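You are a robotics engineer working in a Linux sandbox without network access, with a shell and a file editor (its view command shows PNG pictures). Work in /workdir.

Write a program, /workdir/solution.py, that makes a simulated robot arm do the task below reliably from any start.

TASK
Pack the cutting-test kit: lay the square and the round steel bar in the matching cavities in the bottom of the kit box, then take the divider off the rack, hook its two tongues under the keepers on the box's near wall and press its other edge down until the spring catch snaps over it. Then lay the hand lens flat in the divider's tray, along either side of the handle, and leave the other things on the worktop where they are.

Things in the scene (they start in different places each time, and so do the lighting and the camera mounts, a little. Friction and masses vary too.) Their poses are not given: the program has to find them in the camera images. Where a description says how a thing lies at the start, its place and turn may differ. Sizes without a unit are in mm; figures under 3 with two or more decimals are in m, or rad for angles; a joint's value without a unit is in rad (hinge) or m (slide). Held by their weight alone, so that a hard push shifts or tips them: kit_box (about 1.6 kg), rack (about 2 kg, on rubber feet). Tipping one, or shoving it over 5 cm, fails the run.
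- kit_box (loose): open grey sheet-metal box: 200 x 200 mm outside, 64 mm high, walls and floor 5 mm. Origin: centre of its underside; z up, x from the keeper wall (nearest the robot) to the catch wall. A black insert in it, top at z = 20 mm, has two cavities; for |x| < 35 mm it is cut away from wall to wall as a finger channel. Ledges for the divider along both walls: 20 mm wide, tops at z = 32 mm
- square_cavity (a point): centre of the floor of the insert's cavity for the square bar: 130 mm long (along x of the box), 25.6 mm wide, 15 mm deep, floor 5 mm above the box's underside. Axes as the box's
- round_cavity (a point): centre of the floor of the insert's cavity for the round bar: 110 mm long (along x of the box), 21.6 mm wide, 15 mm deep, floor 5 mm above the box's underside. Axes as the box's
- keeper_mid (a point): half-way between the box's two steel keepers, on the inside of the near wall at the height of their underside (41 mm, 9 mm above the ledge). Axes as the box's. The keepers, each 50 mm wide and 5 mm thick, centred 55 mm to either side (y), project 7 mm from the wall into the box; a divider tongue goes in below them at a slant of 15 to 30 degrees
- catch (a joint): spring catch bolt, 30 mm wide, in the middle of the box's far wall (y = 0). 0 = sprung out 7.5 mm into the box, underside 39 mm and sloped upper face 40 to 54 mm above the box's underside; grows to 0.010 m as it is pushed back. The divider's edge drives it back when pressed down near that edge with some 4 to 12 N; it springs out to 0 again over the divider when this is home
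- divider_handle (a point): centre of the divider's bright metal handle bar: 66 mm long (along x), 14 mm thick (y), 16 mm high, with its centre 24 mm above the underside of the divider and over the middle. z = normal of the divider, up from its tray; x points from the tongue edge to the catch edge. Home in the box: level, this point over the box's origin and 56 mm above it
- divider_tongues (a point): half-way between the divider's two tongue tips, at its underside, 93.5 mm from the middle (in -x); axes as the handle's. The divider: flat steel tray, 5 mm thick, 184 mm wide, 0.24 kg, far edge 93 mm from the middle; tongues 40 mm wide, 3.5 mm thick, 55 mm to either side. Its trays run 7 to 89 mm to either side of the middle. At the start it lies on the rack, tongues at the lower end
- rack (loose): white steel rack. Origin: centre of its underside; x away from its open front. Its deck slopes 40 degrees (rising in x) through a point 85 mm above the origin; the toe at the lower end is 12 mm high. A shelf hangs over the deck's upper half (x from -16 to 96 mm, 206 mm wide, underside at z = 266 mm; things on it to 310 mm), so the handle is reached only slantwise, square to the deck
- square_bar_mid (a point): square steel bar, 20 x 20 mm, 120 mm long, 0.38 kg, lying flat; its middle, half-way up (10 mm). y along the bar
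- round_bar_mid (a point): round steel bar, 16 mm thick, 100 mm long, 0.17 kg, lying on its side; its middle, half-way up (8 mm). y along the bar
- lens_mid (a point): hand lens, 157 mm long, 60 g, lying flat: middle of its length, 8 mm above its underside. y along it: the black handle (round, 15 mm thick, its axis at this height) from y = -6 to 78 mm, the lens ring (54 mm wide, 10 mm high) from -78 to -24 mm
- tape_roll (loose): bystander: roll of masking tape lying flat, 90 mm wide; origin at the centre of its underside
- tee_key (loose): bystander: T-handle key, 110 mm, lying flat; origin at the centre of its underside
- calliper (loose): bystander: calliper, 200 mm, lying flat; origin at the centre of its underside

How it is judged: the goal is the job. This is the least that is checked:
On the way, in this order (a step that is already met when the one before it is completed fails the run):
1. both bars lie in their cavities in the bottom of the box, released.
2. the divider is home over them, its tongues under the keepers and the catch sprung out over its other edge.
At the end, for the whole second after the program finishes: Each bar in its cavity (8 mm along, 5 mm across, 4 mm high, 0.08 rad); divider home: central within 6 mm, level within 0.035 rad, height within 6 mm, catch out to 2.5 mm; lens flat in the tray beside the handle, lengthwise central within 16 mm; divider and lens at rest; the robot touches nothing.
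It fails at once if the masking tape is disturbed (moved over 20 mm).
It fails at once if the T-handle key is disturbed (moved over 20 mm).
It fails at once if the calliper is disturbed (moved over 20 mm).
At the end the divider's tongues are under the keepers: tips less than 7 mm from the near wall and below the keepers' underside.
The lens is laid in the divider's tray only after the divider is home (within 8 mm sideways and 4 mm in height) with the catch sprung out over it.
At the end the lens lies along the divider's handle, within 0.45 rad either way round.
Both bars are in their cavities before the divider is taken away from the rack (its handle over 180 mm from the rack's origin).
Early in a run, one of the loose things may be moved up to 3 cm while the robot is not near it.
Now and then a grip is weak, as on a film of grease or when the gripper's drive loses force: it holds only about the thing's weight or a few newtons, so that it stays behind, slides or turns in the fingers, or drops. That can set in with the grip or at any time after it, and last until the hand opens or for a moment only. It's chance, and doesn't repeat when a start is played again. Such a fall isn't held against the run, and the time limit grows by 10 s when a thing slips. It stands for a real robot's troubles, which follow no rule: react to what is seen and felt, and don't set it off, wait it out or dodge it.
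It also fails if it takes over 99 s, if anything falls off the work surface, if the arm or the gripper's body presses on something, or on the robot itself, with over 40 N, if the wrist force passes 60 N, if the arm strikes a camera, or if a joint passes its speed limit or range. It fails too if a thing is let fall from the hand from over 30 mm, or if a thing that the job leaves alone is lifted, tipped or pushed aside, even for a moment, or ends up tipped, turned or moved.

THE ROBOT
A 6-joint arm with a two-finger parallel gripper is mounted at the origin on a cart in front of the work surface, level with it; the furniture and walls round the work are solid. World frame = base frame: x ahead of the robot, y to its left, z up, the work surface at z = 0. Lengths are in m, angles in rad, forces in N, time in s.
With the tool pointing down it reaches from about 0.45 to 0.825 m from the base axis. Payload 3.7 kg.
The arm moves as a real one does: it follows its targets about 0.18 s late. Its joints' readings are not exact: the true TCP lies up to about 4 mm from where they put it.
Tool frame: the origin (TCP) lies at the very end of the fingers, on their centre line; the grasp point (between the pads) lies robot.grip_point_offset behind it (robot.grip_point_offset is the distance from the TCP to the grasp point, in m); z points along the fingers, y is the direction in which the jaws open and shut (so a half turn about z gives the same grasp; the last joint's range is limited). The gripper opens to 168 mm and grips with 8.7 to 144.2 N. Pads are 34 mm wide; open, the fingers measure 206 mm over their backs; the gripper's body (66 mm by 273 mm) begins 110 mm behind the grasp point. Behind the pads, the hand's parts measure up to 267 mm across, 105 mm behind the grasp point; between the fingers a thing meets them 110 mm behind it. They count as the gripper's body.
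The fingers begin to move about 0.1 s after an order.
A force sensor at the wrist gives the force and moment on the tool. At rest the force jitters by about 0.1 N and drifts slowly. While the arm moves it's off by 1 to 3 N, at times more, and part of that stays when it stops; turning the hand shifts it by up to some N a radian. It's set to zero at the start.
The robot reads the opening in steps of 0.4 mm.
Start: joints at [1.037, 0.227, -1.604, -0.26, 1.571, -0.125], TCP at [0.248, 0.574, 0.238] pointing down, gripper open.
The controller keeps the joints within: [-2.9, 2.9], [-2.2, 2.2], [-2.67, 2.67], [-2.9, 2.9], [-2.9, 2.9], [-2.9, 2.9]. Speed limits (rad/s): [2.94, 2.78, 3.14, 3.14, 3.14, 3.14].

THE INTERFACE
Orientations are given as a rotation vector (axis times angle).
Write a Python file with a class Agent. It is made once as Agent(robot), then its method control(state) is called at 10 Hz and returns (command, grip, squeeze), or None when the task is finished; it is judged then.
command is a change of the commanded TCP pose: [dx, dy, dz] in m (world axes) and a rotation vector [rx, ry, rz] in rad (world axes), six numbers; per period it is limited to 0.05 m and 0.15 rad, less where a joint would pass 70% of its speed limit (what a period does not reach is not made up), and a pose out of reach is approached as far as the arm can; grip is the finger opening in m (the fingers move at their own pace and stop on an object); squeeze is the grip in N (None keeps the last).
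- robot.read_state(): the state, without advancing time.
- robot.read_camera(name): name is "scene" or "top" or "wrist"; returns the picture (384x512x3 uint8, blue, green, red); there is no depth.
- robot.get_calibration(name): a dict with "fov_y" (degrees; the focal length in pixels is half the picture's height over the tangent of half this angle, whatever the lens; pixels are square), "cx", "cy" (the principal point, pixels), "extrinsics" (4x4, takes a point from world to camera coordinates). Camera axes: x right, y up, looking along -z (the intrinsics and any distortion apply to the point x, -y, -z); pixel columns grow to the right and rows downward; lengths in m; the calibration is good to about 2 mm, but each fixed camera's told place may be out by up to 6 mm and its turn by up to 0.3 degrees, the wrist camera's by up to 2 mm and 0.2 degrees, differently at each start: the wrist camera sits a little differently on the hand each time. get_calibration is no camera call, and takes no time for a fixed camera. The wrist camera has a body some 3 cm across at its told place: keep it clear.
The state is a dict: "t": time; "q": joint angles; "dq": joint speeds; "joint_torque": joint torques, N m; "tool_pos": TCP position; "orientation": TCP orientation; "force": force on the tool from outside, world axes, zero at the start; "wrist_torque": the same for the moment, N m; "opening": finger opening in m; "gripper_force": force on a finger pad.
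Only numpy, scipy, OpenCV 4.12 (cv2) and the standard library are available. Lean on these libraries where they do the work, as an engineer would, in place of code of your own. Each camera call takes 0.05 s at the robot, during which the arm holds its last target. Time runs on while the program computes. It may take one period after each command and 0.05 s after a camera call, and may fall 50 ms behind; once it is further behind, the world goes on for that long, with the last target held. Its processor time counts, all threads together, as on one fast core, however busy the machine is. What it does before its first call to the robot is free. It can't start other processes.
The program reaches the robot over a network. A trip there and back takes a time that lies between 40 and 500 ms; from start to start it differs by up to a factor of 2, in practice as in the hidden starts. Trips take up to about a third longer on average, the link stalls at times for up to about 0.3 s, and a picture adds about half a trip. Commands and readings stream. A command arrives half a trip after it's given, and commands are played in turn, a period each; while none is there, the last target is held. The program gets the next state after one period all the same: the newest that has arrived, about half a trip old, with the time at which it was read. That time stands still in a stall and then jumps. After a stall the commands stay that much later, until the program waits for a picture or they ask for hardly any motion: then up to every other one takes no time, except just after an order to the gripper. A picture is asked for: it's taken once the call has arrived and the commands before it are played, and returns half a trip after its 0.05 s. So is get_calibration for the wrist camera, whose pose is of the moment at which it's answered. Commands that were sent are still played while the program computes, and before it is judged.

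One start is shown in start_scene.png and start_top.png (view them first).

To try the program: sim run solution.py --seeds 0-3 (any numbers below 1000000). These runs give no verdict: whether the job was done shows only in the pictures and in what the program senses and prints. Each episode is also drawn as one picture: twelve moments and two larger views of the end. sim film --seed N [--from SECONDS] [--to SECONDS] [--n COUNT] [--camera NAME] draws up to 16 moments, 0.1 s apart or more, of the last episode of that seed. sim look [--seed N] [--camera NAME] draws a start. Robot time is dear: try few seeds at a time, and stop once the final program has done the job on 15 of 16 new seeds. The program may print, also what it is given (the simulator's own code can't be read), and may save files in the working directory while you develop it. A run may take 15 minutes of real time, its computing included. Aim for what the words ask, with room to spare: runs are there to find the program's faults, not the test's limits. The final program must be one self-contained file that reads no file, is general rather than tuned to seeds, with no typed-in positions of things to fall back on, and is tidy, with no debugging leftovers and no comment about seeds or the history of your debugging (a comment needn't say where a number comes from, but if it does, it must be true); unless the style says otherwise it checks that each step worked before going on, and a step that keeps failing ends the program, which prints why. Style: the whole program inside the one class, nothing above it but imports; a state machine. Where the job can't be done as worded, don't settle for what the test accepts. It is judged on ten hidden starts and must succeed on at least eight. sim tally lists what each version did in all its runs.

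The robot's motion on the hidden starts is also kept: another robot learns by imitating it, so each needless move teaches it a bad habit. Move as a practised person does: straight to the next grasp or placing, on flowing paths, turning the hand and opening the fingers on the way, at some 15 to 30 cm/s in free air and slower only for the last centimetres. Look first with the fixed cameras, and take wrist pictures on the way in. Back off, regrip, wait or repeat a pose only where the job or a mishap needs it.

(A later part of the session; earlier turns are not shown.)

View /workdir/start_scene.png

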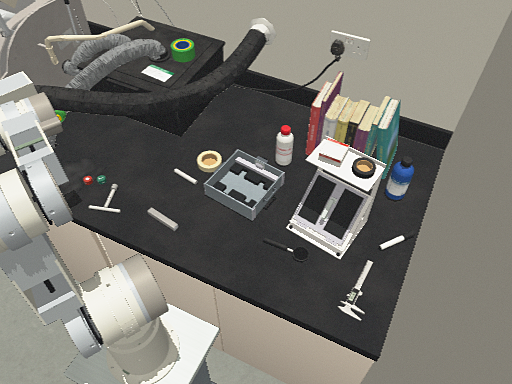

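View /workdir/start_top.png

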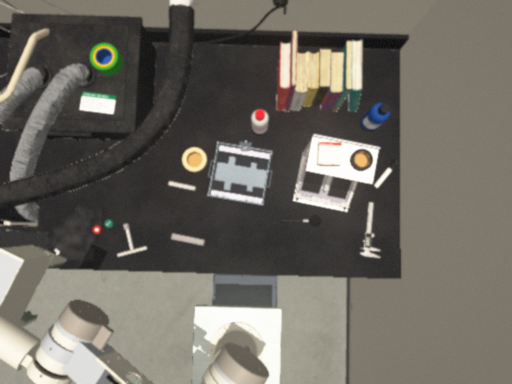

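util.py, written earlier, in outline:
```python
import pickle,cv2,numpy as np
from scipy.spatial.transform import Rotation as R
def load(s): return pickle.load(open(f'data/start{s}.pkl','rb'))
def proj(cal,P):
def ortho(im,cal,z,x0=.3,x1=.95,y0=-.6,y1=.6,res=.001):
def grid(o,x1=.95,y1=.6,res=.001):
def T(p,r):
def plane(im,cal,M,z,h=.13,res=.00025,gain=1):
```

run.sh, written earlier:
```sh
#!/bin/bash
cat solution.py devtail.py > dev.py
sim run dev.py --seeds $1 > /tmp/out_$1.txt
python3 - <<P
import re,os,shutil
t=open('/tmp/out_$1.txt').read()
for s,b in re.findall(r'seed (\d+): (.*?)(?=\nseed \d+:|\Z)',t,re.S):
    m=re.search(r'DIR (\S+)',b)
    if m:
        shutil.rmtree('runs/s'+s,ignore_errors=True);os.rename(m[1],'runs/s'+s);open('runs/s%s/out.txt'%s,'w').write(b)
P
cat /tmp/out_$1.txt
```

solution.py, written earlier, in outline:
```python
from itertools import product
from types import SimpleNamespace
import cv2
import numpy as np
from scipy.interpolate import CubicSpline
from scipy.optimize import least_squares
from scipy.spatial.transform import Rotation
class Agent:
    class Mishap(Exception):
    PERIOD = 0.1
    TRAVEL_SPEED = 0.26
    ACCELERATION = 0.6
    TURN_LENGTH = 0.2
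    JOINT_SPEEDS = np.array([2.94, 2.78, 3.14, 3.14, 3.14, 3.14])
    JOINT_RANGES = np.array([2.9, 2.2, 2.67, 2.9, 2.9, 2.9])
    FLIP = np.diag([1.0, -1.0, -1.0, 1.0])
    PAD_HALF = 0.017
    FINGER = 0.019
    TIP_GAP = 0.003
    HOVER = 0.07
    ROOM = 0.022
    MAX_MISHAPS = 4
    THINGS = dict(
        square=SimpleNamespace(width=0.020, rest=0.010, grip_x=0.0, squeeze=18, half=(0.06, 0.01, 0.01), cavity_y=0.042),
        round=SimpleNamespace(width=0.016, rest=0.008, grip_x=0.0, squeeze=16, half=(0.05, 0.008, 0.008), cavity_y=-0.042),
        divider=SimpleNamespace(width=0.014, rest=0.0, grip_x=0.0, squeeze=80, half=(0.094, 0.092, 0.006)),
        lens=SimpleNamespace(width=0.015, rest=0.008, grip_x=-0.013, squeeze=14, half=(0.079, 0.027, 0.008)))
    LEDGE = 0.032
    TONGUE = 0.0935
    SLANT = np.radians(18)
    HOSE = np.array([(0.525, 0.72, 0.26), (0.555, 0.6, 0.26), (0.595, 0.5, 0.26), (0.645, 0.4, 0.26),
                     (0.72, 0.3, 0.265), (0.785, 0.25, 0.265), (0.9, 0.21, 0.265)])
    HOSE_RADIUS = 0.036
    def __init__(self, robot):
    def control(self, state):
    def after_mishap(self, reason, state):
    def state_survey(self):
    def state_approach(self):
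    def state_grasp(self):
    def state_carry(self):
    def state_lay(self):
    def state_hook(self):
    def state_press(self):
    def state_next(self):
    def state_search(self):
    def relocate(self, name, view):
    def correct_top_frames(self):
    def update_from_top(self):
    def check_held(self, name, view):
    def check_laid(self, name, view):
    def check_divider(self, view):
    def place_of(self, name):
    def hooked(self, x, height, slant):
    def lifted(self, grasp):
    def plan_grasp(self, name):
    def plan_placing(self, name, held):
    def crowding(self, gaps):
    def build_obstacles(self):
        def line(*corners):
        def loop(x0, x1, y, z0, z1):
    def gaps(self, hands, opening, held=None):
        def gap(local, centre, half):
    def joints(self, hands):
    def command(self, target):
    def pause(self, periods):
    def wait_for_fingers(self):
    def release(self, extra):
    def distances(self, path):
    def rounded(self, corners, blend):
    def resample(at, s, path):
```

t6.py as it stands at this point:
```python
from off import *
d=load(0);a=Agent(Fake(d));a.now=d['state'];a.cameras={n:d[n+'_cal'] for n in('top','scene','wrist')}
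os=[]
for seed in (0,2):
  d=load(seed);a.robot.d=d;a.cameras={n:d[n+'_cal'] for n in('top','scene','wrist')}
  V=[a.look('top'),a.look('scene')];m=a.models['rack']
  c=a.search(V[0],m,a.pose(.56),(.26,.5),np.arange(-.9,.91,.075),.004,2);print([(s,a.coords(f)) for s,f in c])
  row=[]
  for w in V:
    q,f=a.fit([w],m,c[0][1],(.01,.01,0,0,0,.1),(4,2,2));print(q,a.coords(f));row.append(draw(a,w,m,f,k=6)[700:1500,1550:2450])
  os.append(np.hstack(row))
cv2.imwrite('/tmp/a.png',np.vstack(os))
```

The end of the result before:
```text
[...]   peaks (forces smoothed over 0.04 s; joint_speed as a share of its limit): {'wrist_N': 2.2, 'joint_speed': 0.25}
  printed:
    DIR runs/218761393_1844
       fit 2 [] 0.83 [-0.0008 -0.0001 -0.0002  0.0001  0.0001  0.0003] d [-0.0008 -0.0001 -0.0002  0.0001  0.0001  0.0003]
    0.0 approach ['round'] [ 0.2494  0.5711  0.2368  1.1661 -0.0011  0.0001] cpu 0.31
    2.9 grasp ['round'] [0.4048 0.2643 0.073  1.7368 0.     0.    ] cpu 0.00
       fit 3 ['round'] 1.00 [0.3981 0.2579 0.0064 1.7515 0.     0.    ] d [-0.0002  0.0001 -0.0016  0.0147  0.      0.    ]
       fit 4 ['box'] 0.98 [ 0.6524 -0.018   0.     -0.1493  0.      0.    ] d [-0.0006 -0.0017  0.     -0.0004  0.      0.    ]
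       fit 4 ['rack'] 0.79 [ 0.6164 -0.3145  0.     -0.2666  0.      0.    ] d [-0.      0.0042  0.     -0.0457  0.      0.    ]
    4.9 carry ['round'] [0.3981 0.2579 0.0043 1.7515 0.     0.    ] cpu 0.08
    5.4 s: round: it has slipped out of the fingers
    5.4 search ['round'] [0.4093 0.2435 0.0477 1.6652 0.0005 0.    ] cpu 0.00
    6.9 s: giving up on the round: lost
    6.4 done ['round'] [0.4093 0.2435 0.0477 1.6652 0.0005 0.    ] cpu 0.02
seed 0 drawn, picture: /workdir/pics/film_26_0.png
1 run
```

```bash
cd /workdir; cat > rv.py <<'E'
from util import *
from types import SimpleNamespace
import sys
from solution import Agent
def read(s):
    out=[];f=open(f'runs/s{s}/log.pk','rb')
    while 1:
        try: out.append(pickle.load(f))
        except Exception: return out
def views(L):
    return {e[1]:SimpleNamespace(**e[5],name=e[2],at=e[3],jobs=e[4],before=e[6],after=e[7],frames=e[8],held=e[9],mount=e[10]) for e in L if e[0]=='view'}
def ticks(L,t0,t1):
    a=Agent(None)
    for e in L:
        if e[0]=='tick' and t0<=e[1]['t']<=t1:
            st=e[1];print('%.2f'%st['t'],e[5],a.coords(a.hand(st))[:5],'cmd',e[2][[0,1,2,4]],'o%.1f/%.0f'%(st['opening']*1000,e[3]*1000),'g%.1f'%st['gripper_force'],'F',st['force'].round(1),st['wrist_torque'].round(2))
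def sheet(L,ids=None,k=1.3,cols=3,crop=None):
    a=Agent(None);V=views(L);ims=[]
    for i,w in V.items():
        if (ids is None and (w.name!='wrist' or w.at=='survey')) or (ids is not None and i not in ids): continue
        o=cv2.resize((255*(w.image/255.)**.7).astype(np.uint8),None,fx=k,fy=k,interpolation=cv2.INTER_CUBIC)
        last={e[2][0]:e for e in L if e[0]=='fit' and i in e[1] and e[2]}
        for n,e in last.items():
            if n in a.models: draw(a,w,a.models[n],e[5],o,k)
        if crop: o=o[int(crop[0]*k):int(crop[1]*k),int(crop[2]*k):int(crop[3]*k)].copy()
        cv2.putText(o,f"{i} {w.at} {w.jobs[:1]} {w.state['t']:.1f}",(5,15),0,.5,(0,255,255));ims.append(o)
    ims+=[ims[0]*0]*(-len(ims)%cols)
    cv2.imwrite('/tmp/a.png',np.vstack([np.hstack(ims[i:i+cols]) for i in range(0,len(ims),cols)]))
if __name__=='__main__':
    L=read(sys.argv[1])
    if len(sys.argv)>3: ticks(L,float(sys.argv[2]),float(sys.argv[3]))
    elif len(sys.argv)>2: sheet(L,eval(sys.argv[2]),1.8,2)
    else: sheet(L)
E
python3 rv.py 0 2.5 6.5; python3 rv.py 0
```

View /tmp/a.png

```text
2.52 approach [0.3686 0.3391 0.1147 1.5981 0.002 ] cmd [ 0.3968  0.2801  0.0814 -0.0001] o46.0/46 g0.0 F [-2.1 -0.3 -0.4] [ 0.01  0.06 -0.  ]
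2.62 approach [0.3782 0.3199 0.1044 1.6329 0.0016] cmd [ 0.4009  0.272   0.0771 -0.    ] o46.0/46 g0.0 F [-1.2 -0.4 -0.5] [-0.03  0.04  0.  ]
2.72 approach [0.3867 0.3023 0.0949 1.6635 0.001 ] cmd [ 0.4037  0.2665  0.0742 -0.    ] o46.0/46 g0.0 F [-0.6  1.1 -2. ] [-0.08  0.03 -0.01]
2.81 approach [0.3931 0.289  0.0877 1.6865 0.0005] cmd [0.4048 0.2643 0.073  0.    ] o46.0/46 g0.0 F [-0.7 -1.  -1.2] [-0.11 -0.    0.  ]
2.92 grasp [0.3987 0.2773 0.0814 1.7074 0.0003] cmd [0.4048 0.2643 0.073  0.    ] o46.0/46 g0.0 F [-0.1 -0.5 -0.8] [-0.07  0.02  0.  ]
3.02 grasp [0.4022 0.2701 0.0776 1.721  0.0003] cmd [0.4041 0.2637 0.0702 0.    ] o46.0/26 g0.0 F [-1.6 -2.2  0.2] [-0.1   0.01  0.02]
3.30 grasp [0.4047 0.2652 0.0742 1.7364 0.0013] cmd [0.402  0.2617 0.0621 0.    ] o46.0/26 g0.0 F [-1.5 -0.1 -0.1] [0.   0.06 0.01]
3.40 grasp [0.4049 0.2652 0.074  1.7378 0.0015] cmd [0.3994 0.2592 0.0487 0.    ] o45.3/26 g0.0 F [-1.7 -0.   0.6] [0.02 0.05 0.01]
3.49 grasp [0.4049 0.2649 0.0725 1.7392 0.0019] cmd [0.3983 0.2581 0.0345 0.    ] o35.2/26 g0.0 F [-1.6  0.9  0.8] [ 0.05  0.05 -0.01]
3.60 grasp [0.4039 0.2634 0.0664 1.7424 0.0023] cmd [0.3981 0.258  0.0239 0.    ] o26.9/26 g0.0 F [-1.9  0.1  0.1] [0.   0.05 0.  ]
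3.70 grasp [0.4019 0.2614 0.0559 1.7464 0.0021] cmd [0.3981 0.2579 0.0167 0.    ] o26.2/26 g0.0 F [-1.6 -0.6  0.9] [-0.02  0.08  0.01]
3.79 grasp [0.4    0.2597 0.0437 1.7491 0.0016] cmd [0.3981 0.2579 0.0119 0.    ] o26.2/26 g0.0 F [-1.6 -1.   0.1] [-0.03  0.08  0.  ]
3.89 grasp [0.3981 0.2585 0.0308 1.7506 0.0007] cmd [0.3981 0.2579 0.0086 0.    ] o26.2/26 g0.0 F [-1.3 -0.1 -1.6] [-0.01  0.08  0.01]
4.00 grasp [0.3971 0.2579 0.0203 1.7514 0.0002] cmd [0.3981 0.2579 0.0056 0.    ] o26.2/26 g0.0 F [-2.5  0.6 -1. ] [ 0.01  0.08 -0.01]
4.10 grasp [0.3971 0.2578 0.0142 1.7517 0.0003] cmd [0.3981 0.2579 0.0029 0.    ] o26.2/26 g0.0 F [-1.5 -0.5 -0.8] [-0.01  0.06  0.  ]
4.19 grasp [0.3977 0.258  0.011  1.7517 0.0007] cmd [0.3981 0.2579 0.0014 0.    ] o26.2/26 g0.0 F [-1.4 -0.4 -0.3] [ 0.01  0.06 -0.01]
4.30 grasp [0.3984 0.2583 0.0082 1.7517 0.0013] cmd [0.3981 0.2579 0.0014 0.    ] o26.2/26 g0.0 F [-1.1 -0.2 -0.1] [ 0.    0.05 -0.  ]
4.40 grasp [0.3985 0.2583 0.0055 1.7516 0.0013] cmd [0.3981 0.2579 0.0014 0.    ] o26.2/0 g0.0 F [-2.1  0.1 -0.3] [-0.    0.05  0.  ]
4.50 grasp [0.3981 0.2581 0.0032 1.7515 0.0011] cmd [0.3981 0.2579 0.0014 0.    ] o26.2/0 g0.0 F [-1.4 -0.2 -0.4] [0.   0.06 0.01]
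4.78 grasp [0.3983 0.2582 0.0023 1.7515 0.0013] cmd [0.3981 0.2579 0.0014 0.    ] o16.1/0 g16.0 F [-1.9 -0.2 -1.1] [-0.03  0.1   0.  ]
4.87 carry [0.3984 0.2582 0.0023 1.7515 0.0013] cmd [0.3981 0.2579 0.0043 0.    ] o16.1/0 g16.0 F [-2.4 -0.5  1.1] [-0.1   0.26  0.01]
4.97 carry [0.3984 0.2582 0.0022 1.7515 0.0013] cmd [0.3981 0.2579 0.0126 0.    ] o16.1/0 g3.8 F [-1.3  0.1  0.4] [ 0.04 -0.    0.01]
5.08 carry [0.3983 0.2582 0.0022 1.7515 0.0013] cmd [0.3982 0.2578 0.0259 0.    ] o16.1/0 g3.7 F [-1.   0.  -0.3] [ 0.07 -0.07 -0.  ]
5.17 carry [0.3973 0.2577 0.0025 1.7515 0.0005] cmd [0.4017 0.2533 0.0375 0.0002] o16.1/0 g3.7 F [-1.9 -1.  -1.9] [ 0.02 -0.01  0.  ]
5.28 carry [ 0.396   0.2572  0.0075  1.7515 -0.0004] cmd [0.4093 0.2435 0.0477 0.0005] o16.1/0 g3.7 F [-1.5 -0.7 -2.5] [ 0.02 -0.01 -0.  ]
5.38 search [0.3966 0.257  0.0179 1.75   0.    ] cmd [0.4093 0.2435 0.0477 0.0005] o7.1/0 g0.0 F [-2.3  0.8 -0.8] [0.07 0.12 0.01]
5.47 search [0.4    0.2551 0.0308 1.7325 0.0014] cmd [0.4093 0.2435 0.0477 0.0005] o0.7/0 g0.0 F [-2.4  1.   0.3] [0.14 0.13 0.02]
5.58 search [0.4058 0.2497 0.0423 1.6983 0.0026] cmd [0.4093 0.2435 0.0477 0.0005] o0.4/0 g0.0 F [-1.4 -0.5  1.9] [-0.07  0.   -0.01]
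5.67 search [0.4097 0.246  0.0481 1.6778 0.0035] cmd [0.4093 0.2435 0.0477 0.0005] o0.4/0 g0.0 F [ 0.4 -0.7  2.3] [-0.08 -0.07 -0.  ]
5.77 search [0.4094 0.2442 0.048  1.6694 0.0022] cmd [0.4093 0.2435 0.0477 0.0005] o0.4/0 g0.0 F [-1.1 -0.4 -0.4] [-0.03  0.06 -0.  ]
5.88 search [0.4085 0.2437 0.0471 1.6672 0.0012] cmd [0.4093 0.2435 0.0477 0.0005] o0.4/0 g0.0 F [-1.2  0.1 -0.3] [ 0.01  0.06 -0.01]
5.97 search [0.4086 0.2438 0.0471 1.6665 0.0012] cmd [0.4093 0.2435 0.0477 0.0005] o0.4/0 g0.0 F [-1.  0. -0.] [0.01 0.04 0.  ]
6.08 search [0.4087 0.2438 0.0472 1.6662 0.0011] cmd [0.4093 0.2435 0.0477 0.0005] o0.4/0 g0.0 F [-1.3  0.3 -0.2] [ 0.02  0.04 -0.01]
6.17 search [0.4087 0.2438 0.0472 1.666  0.0012] cmd [0.4093 0.2435 0.0477 0.0005] o0.4/0 g0.0 F [-1.3  0.3 -0.2] [ 0.02  0.04 -0.  ]
6.27 search [0.409  0.2438 0.0475 1.6657 0.0013] cmd [0.4093 0.2435 0.0477 0.0005] o0.4/0 g0.0 F [-1.4 -0.1 -0.5] [ 0.    0.03 -0.  ]
6.38 done [0.4092 0.2438 0.0479 1.6655 0.0015] cmd [0.4093 0.2435 0.0477 0.0005] o0.4/0 g0.0 F [-0.8  0.3 -0.5] [ 0.02  0.03 -0.  ]
```

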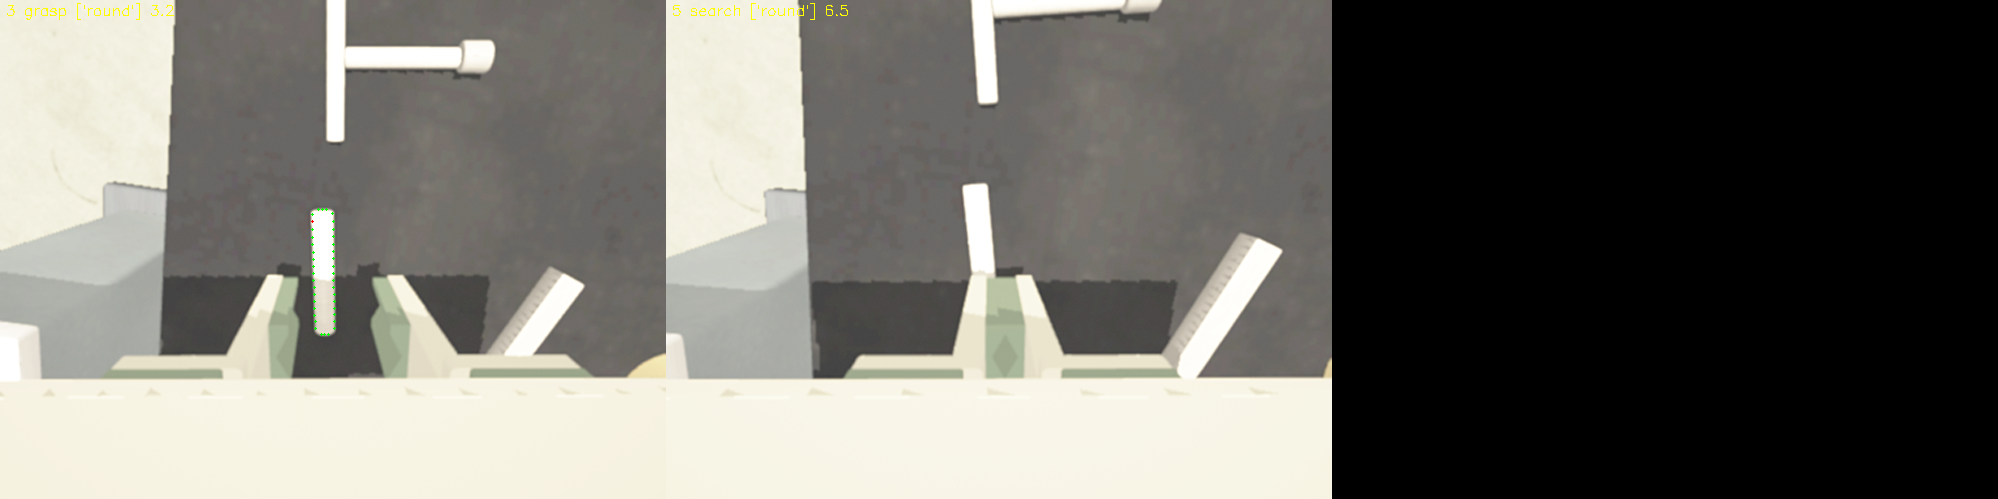

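```bash
cd /workdir; ./run.sh 1-3
```

```text
seed 1: ran (39.16 s, 0.47 s of it while the program computed)
  peaks (forces smoothed over 0.04 s; joint_speed as a share of its limit): {'wrist_N': 13.63, 'joint_speed': 0.37}
  printed:
    DIR runs/218802591_1923
       fit 2 [] 0.83 [-0.0005  0.0016 -0.0001 -0.     -0.0002  0.0008] d [-0.0005  0.0016 -0.0001 -0.     -0.0002  0.0008]
    0.0 approach ['square'] [ 0.2496  0.5711  0.2369  1.165  -0.0011  0.0001] cpu 0.37
    3.1 grasp ['square'] [0.4391 0.2463 0.074  1.6086 0.     0.    ] cpu 0.00
       fit 3 ['square'] 1.00 [0.4407 0.235  0.0104 1.6172 0.     0.    ] d [0.0012 0.0014 0.0004 0.0086 0.     0.    ]
       fit 4 ['box'] 0.98 [0.6161 0.004  0.     0.1323 0.     0.    ] d [ 0.      0.      0.     -0.0013  0.      0.    ]
       fit 4 ['rack'] 0.98 [ 0.6513 -0.2536  0.     -0.1931  0.      0.    ] d [-0.0001  0.      0.     -0.      0.      0.    ]
    5.1 carry ['square'] [0.4407 0.235  0.0074 1.6172 0.     0.    ] cpu 0.08
    7.3 lay ['square'] [0.6104 0.0456 0.093  0.1336 0.     0.    ] cpu 0.00
       fit 5 ['square'] 0.96 [ 0.6065  0.0471  0.0993  0.1417 -0.0075 -0.0004] d [-0.0022 -0.0001 -0.0004  0.0018 -0.0084 -0.    ]
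       fit 5 ['box'] 0.89 [ 0.6155 -0.005  -0.0023  0.1293  0.      0.    ] d [ 0.0007 -0.0013 -0.0027 -0.0043  0.      0.    ]
       fit 6 ['box'] 0.85 [ 0.6161 -0.0053 -0.0029  0.1387  0.      0.    ] d [ 0.0006 -0.0004 -0.0006  0.0093  0.      0.    ]
       fit 6 ['square'] 0.95 [0.6087 0.0365 0.0122 0.1277 0.0072 0.0001] d [-0.0016  0.0004  0.     -0.011   0.0072  0.0001]
    9.2 approach ['round'] [0.61   0.0366 0.0107 0.1293 0.     0.    ] cpu 0.03
    11.6 grasp ['round'] [0.4942 0.202  0.073  1.4661 0.     0.    ] cpu 0.00
       fit 7 ['round'] 1.00 [0.4948 0.191  0.0072 1.4829 0.     0.    ] d [-0.0008  0.0007  0.0015  0.0168  0.      0.    ]
       fit 8 ['box'] 0.97 [0.6161 0.0038 0.     0.1324 0.     0.    ] d [ 0.0001 -0.0001  0.     -0.0011  0.      0.    ]
       fit 8 ['rack'] 0.96 [ 0.6513 -0.2535  0.     -0.1936  0.      0.    ] d [-0.0001  0.      0.     -0.0005  0.      0.    ]
    13.6 carry ['round'] [0.4948 0.191  0.0052 1.4829 0.     0.    ] cpu 0.10
    15.7 lay ['round'] [ 0.6171 -0.0124  0.0959  0.1387  0.     -0.24  ] cpu 0.00
       fit 9 ['round'] 0.67 [ 0.617  -0.0094  0.1005  0.1451 -0.0082 -0.2383] d [ 0.0011 -0.0003 -0.001   0.0019 -0.0095  0.0001]
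       fit 9 ['box'] 0.88 [ 0.6154 -0.0056 -0.0029  0.1287  0.      0.    ] d [-0.0008 -0.0001 -0.0021 -0.01    0.      0.    ]
       fit 10 ['box'] 0.88 [ 0.6157 -0.005  -0.0029  0.1381  0.      0.    ] d [ 0.0004  0.0005 -0.      0.0094  0.      0.    ]
       fit 10 ['round'] 0.95 [ 0.6243 -0.0483  0.0099  0.1256  0.0002 -0.    ] d [ 0.0026 -0.0021 -0.0002 -0.0126  0.0002 -0.    ]
    17.7 approach ['divider'] [ 0.6209 -0.0484  0.0159  0.1287  0.     -0.24  ] cpu 0.07
    20.0 grasp ['divider'] [ 0.5969 -0.2538  0.1427 -0.1931  0.6981  0.    ] cpu 0.00
       fit 11 ['divider'] 0.99 [ 0.6522 -0.2631  0.0819 -0.1951  0.6961  0.0011] d [-0.0012 -0.001  -0.0001 -0.0015 -0.002  -0.0001]
    21.9 carry ['divider'] [ 0.6425 -0.2612  0.0937 -0.1951  0.6961  0.0011] cpu 0.11
    23.8 hook ['divider'] [ 0.6187 -0.0046  0.1179  0.1381  0.3142  0.    ] cpu 0.00
       fit 12 ['divider'] 1.00 [ 0.6214 -0.0071  0.1064  0.1363  0.3099 -0.001 ] d [-0.0013  0.0001 -0.0006  0.0003 -0.0068 -0.0009]
    25.7 press ['divider'] [ 0.6129 -0.0054  0.0581  0.1378  0.1657  0.0009] cpu 0.00
       fit 13 ['rim'] 1.00 [ 0.6158 -0.0052 -0.0029  0.1393  0.      0.    ] d [ 0.0001 -0.0002 -0.      0.0012  0.      0.    ]
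       fit 13 ['divider'] 1.00 [ 0.6152 -0.0048  0.03    0.1395 -0.0091 -0.0002] d [-0.0004  0.0002  0.0009  0.0014 -0.0091 -0.0002]
    28.1 approach ['lens'] [ 0.6165 -0.0049  0.0468  0.1378 -0.0152  0.0009] cpu 0.06
    30.5 grasp ['lens'] [ 0.4251 -0.1877  0.073  -1.1646  0.      0.    ] cpu 0.00
       fit 14 ['lens'] 0.80 [ 0.4248 -0.1983  0.0051 -1.1511  0.      0.    ] d [-0.0008  0.0005 -0.     -0.0365  0.      0.    ]
    32.5 carry ['lens'] [ 0.4195 -0.1865  0.0031 -1.1511  0.      0.    ] cpu 0.08
    34.7 lay ['lens'] [ 0.5987  0.0413  0.0995  0.1395 -0.0091 -0.0002] cpu 0.00
       fit 15 ['lens'] 0.70 [ 0.6097  0.041   0.1023  0.1321 -0.018   0.0003] d [-0.0004 -0.0003 -0.0025 -0.0018 -0.0103  0.0002]
       fit 15 ['divider'] 1.00 [ 0.6159 -0.0045  0.0286  0.1471 -0.0063 -0.0043] d [-0.0018  0.0002 -0.0013  0.0076  0.0028 -0.0041]
       fit 16 ['lens'] 0.72 [ 0.6122  0.0428  0.0377  0.1728 -0.0177 -0.0037] d [ 0.0003 -0.0007 -0.0042  0.0258 -0.0113  0.0004]
    36.5 next [] [ 0.599   0.0415  0.0409  0.1471 -0.0063 -0.0043] cpu 0.01
    37.8 s: the kit is packed
    37.8 done [] [ 0.5991  0.0416  0.113   0.1471 -0.0063 -0.0043] cpu 0.00
seed 2: ran (40.33 s, 0.32 s of it while the program computed)
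  peaks (forces smoothed over 0.04 s; joint_speed as a share of its limit): {'wrist_N': 10.58, 'joint_speed': 0.34}
  printed:
    DIR runs/218802655_1924
       fit 2 [] 0.83 [-0.0009 -0.0002 -0.0002 -0.0036 -0.0002 -0.0009] d [-0.0009 -0.0002 -0.0002 -0.0036 -0.0002 -0.0009]
    0.0 approach ['round'] [ 0.2494  0.5709  0.2369  1.1615 -0.0011  0.0001] cpu 0.34
    3.3 grasp ['round'] [0.4057 0.2159 0.073  1.0801 0.     0.    ] cpu 0.00
       fit 3 ['round'] 1.00 [0.4069 0.2364 0.0064 1.0914 0.     0.    ] d [-0.0013  0.0011 -0.0016  0.0114  0.      0.    ]
       fit 4 ['box'] 0.95 [ 0.5771  0.0193  0.     -0.1246  0.      0.    ] d [ 0.      0.0002  0.     -0.0004  0.      0.    ]
       fit 4 ['rack'] 0.87 [ 0.6403 -0.2526  0.     -0.3569  0.      0.    ] d [-0.0003  0.0003  0.     -0.      0.      0.    ]
    5.3 carry ['round'] [0.4069 0.2364 0.0044 1.0914 0.     0.    ] cpu 0.08
    7.5 lay ['round'] [ 0.5719 -0.0225  0.092  -0.1242  0.      0.    ] cpu 0.00
       fit 5 ['round'] 0.78 [ 0.5677 -0.0187  0.0966 -0.1175 -0.0101 -0.    ] d [-0.0025  0.0006 -0.0009  0.0011 -0.0112 -0.0001]
       fit 5 ['box'] 0.98 [ 0.5672  0.018  -0.003  -0.1256  0.      0.    ] d [ 0.0004  0.0001 -0.0014 -0.0013  0.      0.    ]
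       fit 6 ['box'] 0.87 [ 0.5672  0.0178 -0.0029 -0.1169  0.      0.    ] d [-0.     -0.0001  0.0001  0.0087  0.      0.    ]
       fit 6 ['round'] 0.86 [ 0.5656 -0.024   0.0078 -0.1216  0.0005  0.    ] d [ 0.0033  0.0003 -0.0023 -0.0047  0.0005  0.    ]
    9.4 approach ['square'] [ 0.562  -0.0237  0.009  -0.1256  0.      0.    ] cpu 0.03
    12.3 grasp ['square'] [0.5944 0.2293 0.0756 1.6367 0.35   0.    ] cpu 0.00
       fit 7 ['square'] 1.00 [0.5847 0.2393 0.0073 1.6594 0.     0.    ] d [-0.0004 -0.001   0.0003  0.0227  0.      0.    ]
       fit 8 ['box'] 0.99 [ 0.5772  0.0194  0.     -0.1239  0.      0.    ] d [0.0001 0.0003 0.     0.0003 0.     0.    ]
       fit 8 ['rack'] 0.87 [ 0.6402 -0.2526  0.     -0.3572  0.      0.    ] d [-0.0003  0.0003  0.     -0.0003  0.      0.    ]
    14.3 carry ['square'] [0.5841 0.2465 0.0101 1.6594 0.35   0.    ] cpu 0.09
    16.5 lay ['square'] [ 0.58    0.0586  0.0959 -0.1169  0.35    0.    ] cpu 0.00
       fit 9 ['square'] 0.93 [ 0.5711  0.0615  0.0979 -0.1111  0.0054  0.0009] d [-0.0019  0.0002  0.     -0.0012  0.002   0.0001]
       fit 9 ['box'] 0.79 [ 0.5676  0.0172 -0.0033 -0.1278  0.      0.    ] d [ 0.0005  0.0019 -0.0006 -0.0109  0.      0.    ]
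       fit 10 ['box'] 0.92 [ 0.5682  0.0172 -0.0044 -0.1169  0.      0.    ] d [ 0.0005  0.0001 -0.0011  0.0109  0.      0.    ]
       fit 10 ['square'] 0.51 [ 0.5744  0.0591  0.0114 -0.0861  0.0016 -0.0001] d [ 0.0013  0.0004  0.0007  0.0308  0.0016 -0.0001]
    18.4 approach ['divider'] [ 0.5809  0.0578  0.0156 -0.1278  0.35    0.    ] cpu 0.02
    20.7 grasp ['divider'] [ 0.5786 -0.237   0.1423 -0.3568  0.6981  0.    ] cpu 0.00
       fit 11 ['divider'] 1.00 [ 0.6326 -0.2517  0.0801 -0.3473  0.6942 -0.0116] d [ 0.0002  0.0001 -0.001   0.0073 -0.0039 -0.0055]
    22.8 carry ['divider'] [ 0.6235 -0.2482  0.0918 -0.3473  0.6942 -0.0116] cpu 0.08
    24.7 hook ['divider'] [ 0.5712  0.0168  0.1164 -0.1169  0.3142 -0.    ] cpu 0.00
       fit 12 ['divider'] 1.00 [ 0.5753  0.0133  0.1056 -0.1165  0.3116  0.0007] d [-0.      0.0003 -0.0004  0.0017 -0.0047  0.0015]
    26.6 press ['divider'] [ 0.5642  0.0174  0.0561 -0.1187  0.1637 -0.0012] cpu 0.00
       fit 13 ['rim'] 1.00 [ 0.5673  0.0178 -0.0036 -0.1178  0.      0.    ] d [-0.0009  0.0005  0.0008 -0.0009  0.      0.    ]
       fit 13 ['divider'] 1.00 [ 0.568   0.0172  0.03   -0.1162 -0.0046  0.005 ] d [-0.0002  0.      0.0023  0.0007 -0.0046  0.005 ]
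    29.0 approach ['lens'] [ 0.5678  0.017   0.0449 -0.1186 -0.0173 -0.0015] cpu 0.02
    31.4 grasp ['lens'] [ 0.4534 -0.1682  0.073  -1.4214  0.      0.    ] cpu 0.00
       fit 14 ['lens'] 0.73 [ 0.4571 -0.1853  0.0047 -1.4271  0.      0.    ] d [-0.0005  0.0011 -0.     -0.0057  0.      0.    ]
    33.5 carry ['lens'] [ 0.4552 -0.1725  0.0025 -1.4271  0.      0.    ] cpu 0.08
    35.7 lay ['lens'] [ 0.5637  0.066   0.0998 -0.1162 -0.0046  0.005 ] cpu 0.00
       fit 15 ['lens'] 0.94 [ 0.5766  0.0611  0.1053 -0.125   0.0509  0.0043] d [ 0.0015  0.0002  0.0006 -0.0022  0.0542  0.0001]
       fit 15 ['divider'] 1.00 [ 0.5681  0.0167  0.0286 -0.1056  0.0014 -0.0025] d [-0.0023 -0.0006 -0.0014  0.0107  0.0059 -0.0076]
       fit 16 ['lens'] 0.73 [ 0.5766  0.0648  0.0399 -0.1518 -0.0068 -0.0027] d [ 0.0004  0.0008 -0.002  -0.0461 -0.0083 -0.0002]
    37.6 next [] [ 0.5632  0.0655  0.0408 -0.1056  0.0014 -0.0025] cpu 0.01
    38.9 s: the kit is packed
    38.9 done [] [ 0.5632  0.0655  0.1129 -0.1056  0.0014 -0.0025] cpu 0.00
seed 3: ran (41.41 s, 0.39 s of it while the program computed)
  peaks (forces smoothed over 0.04 s; joint_speed as a share of its limit): {'wrist_N': 11.67, 'joint_speed': 0.33}
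  printed:
    DIR runs/218802478_1925
       fit 2 [] 0.83 [ 0.0003  0.0004  0.0001 -0.0001  0.0001  0.0002] d [ 0.0003  0.0004  0.0001 -0.0001  0.0001  0.0002]
    0.0 approach ['square'] [ 0.2498  0.5712  0.2369  1.1674 -0.0011  0.0002] cpu 0.34
    3.4 grasp ['square'] [0.4729 0.2428 0.074  1.9927 0.     0.    ] cpu 0.00
       fit 3 ['square'] 1.00 [0.4724 0.2424 0.0074 1.9973 0.     0.    ] d [-0.0002  0.0006 -0.0026  0.0046  0.      0.    ]
       fit 4 ['box'] 0.99 [ 0.5883 -0.0292  0.      0.0272  0.      0.    ] d [0.     0.0001 0.     0.0001 0.     0.    ]
       fit 4 ['rack'] 0.91 [ 0.5913 -0.3125  0.     -0.4254  0.      0.    ] d [-0.     -0.0003  0.      0.0002  0.      0.    ]
    5.4 carry ['square'] [0.4724 0.2424 0.0044 1.9973 0.     0.    ] cpu 0.11
    8.0 lay ['square'] [0.5871 0.0127 0.093  0.0271 0.     0.    ] cpu 0.00
       fit 5 ['square'] 0.85 [ 0.5843  0.0143  0.0997  0.0347 -0.0004  0.0001] d [-0.0016 -0.0004 -0.0001  0.0002 -0.0017  0.0004]
       fit 5 ['box'] 0.95 [ 0.5832 -0.0246 -0.0033  0.0184  0.      0.    ] d [ 0.0001 -0.0002 -0.0006 -0.0087  0.      0.    ]
       fit 6 ['box'] 0.89 [ 0.5842 -0.0252 -0.0027  0.028   0.      0.    ] d [ 0.0009 -0.0006  0.0005  0.0096  0.      0.    ]
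       fit 6 ['square'] 0.58 [0.5805 0.0174 0.0121 0.0083 0.0023 0.    ] d [-0.0025  0.0007 -0.0002 -0.0197  0.0023  0.    ]
    9.9 approach ['round'] [0.5825 0.0174 0.0098 0.0184 0.     0.    ] cpu 0.03
    12.6 grasp ['round'] [0.5675 0.2694 0.0746 1.4585 0.35   0.    ] cpu 0.00
       fit 7 ['round'] 1.00 [0.5669 0.2856 0.0081 1.4666 0.     0.    ] d [ 0.0001 -0.0001  0.0033  0.0081  0.      0.    ]
       fit 8 ['box'] 0.95 [ 0.5883 -0.029   0.      0.0288  0.      0.    ] d [0.     0.0003 0.     0.0017 0.     0.    ]
       fit 8 ['rack'] 0.90 [ 0.5915 -0.3122  0.     -0.4262  0.      0.    ] d [-0.      0.      0.     -0.0006  0.      0.    ]
    14.7 carry ['round'] [0.5677 0.2928 0.0117 1.4666 0.35   0.    ] cpu 0.08
    17.2 lay ['round'] [ 0.5933 -0.067   0.0951  0.028   0.35    0.    ] cpu 0.00
       fit 9 ['round'] 0.91 [ 0.5852 -0.0626  0.0945  0.032  -0.002   0.0003] d [ 0.0004 -0.0003 -0.0002 -0.0011 -0.0029  0.    ]
       fit 9 ['box'] 0.74 [ 0.5843 -0.0226 -0.0019  0.0189  0.      0.    ] d [ 0.0002  0.0001 -0.002  -0.0091  0.      0.    ]
       fit 10 ['box'] 0.70 [ 0.5852 -0.025  -0.0009  0.0276  0.      0.    ] d [ 0.0009 -0.0024  0.0009  0.0088  0.      0.    ]
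       fit 10 ['round'] 0.66 [ 0.5876 -0.0656  0.0123 -0.0324  0.0028  0.0001] d [ 0.0013  0.0013  0.0002 -0.06    0.0028  0.0001]
    19.2 approach ['divider'] [ 0.593  -0.0644  0.016   0.0189  0.35    0.    ] cpu 0.02
    21.4 grasp ['divider'] [ 0.5381 -0.2887  0.1438 -0.4256  0.6981  0.    ] cpu 0.00
       fit 11 ['divider'] 1.00 [ 0.5866 -0.3085  0.0821 -0.4344  0.6978 -0.0022] d [ 0.0004 -0.0005  0.0017 -0.0067 -0.0003 -0.0078]
    23.4 carry ['divider'] [ 0.5776 -0.3043  0.0938 -0.4344  0.6978 -0.0022] cpu 0.08
    25.4 hook ['divider'] [ 0.5883 -0.0249  0.1198  0.0276  0.3142  0.    ] cpu 0.00
       fit 12 ['divider'] 1.00 [ 0.5907 -0.0278  0.1081  0.0248  0.3035  0.0042] d [-0.0013  0.0001 -0.0009 -0.0007 -0.0126  0.0042]
    27.4 press ['divider'] [ 0.5823 -0.0251  0.0603  0.0283  0.1715 -0.0043] cpu 0.00
       fit 13 ['rim'] 1.00 [ 0.5838 -0.0248 -0.0024  0.0278  0.      0.    ] d [-0.0014  0.0002 -0.0015  0.0001  0.      0.    ]
       fit 13 ['divider'] 1.00 [ 0.5845 -0.0248  0.0304  0.0305 -0.0107  0.0033] d [-0.0007  0.0001 -0.0007  0.0029 -0.0107  0.0033]
    29.8 approach ['lens'] [ 0.586  -0.025   0.049   0.0283 -0.0094 -0.0042] cpu 0.09
    32.3 grasp ['lens'] [ 0.4219 -0.1901  0.073  -1.4386  0.      0.    ] cpu 0.00
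       fit 14 ['lens'] 0.65 [ 0.4185 -0.199   0.0061 -1.335   0.      0.    ] d [ 0.0004  0.0004 -0.      0.0036  0.      0.    ]
    34.5 carry ['lens'] [ 0.4155 -0.1863  0.004  -1.335   0.      0.    ] cpu 0.09
    36.7 lay ['lens'] [ 0.5732  0.0228  0.1002  0.0305 -0.0107  0.0033] cpu 0.00
       fit 15 ['lens'] 0.72 [ 0.5846  0.0214  0.1033  0.025  -0.0225  0.0036] d [-0.0004 -0.0001 -0.0022 -0.0039 -0.0133  0.0001]
       fit 15 ['divider'] 1.00 [ 0.5854 -0.0244  0.0289  0.0434 -0.0065 -0.0029] d [-0.0016 -0.0021 -0.0015  0.0129  0.0041 -0.0063]
       fit 16 ['lens'] 0.60 [ 0.5865  0.0239  0.0362  0.0284 -0.021  -0.0031] d [ 0.0001  0.0001 -0.0061 -0.015  -0.0146 -0.0002]
    38.7 next [] [ 0.5734  0.0232  0.0412  0.0434 -0.0065 -0.0029] cpu 0.01
    39.9 s: the kit is packed
    39.9 done [] [ 0.5735  0.0232  0.1133  0.0434 -0.0065 -0.0029] cpu 0.00
seed 1 drawn, picture: /workdir/pics/film_29_1.png
seed 2 drawn, picture: /workdir/pics/film_29_2.png
seed 3 drawn, picture: /workdir/pics/film_29_3.png
3 run
```

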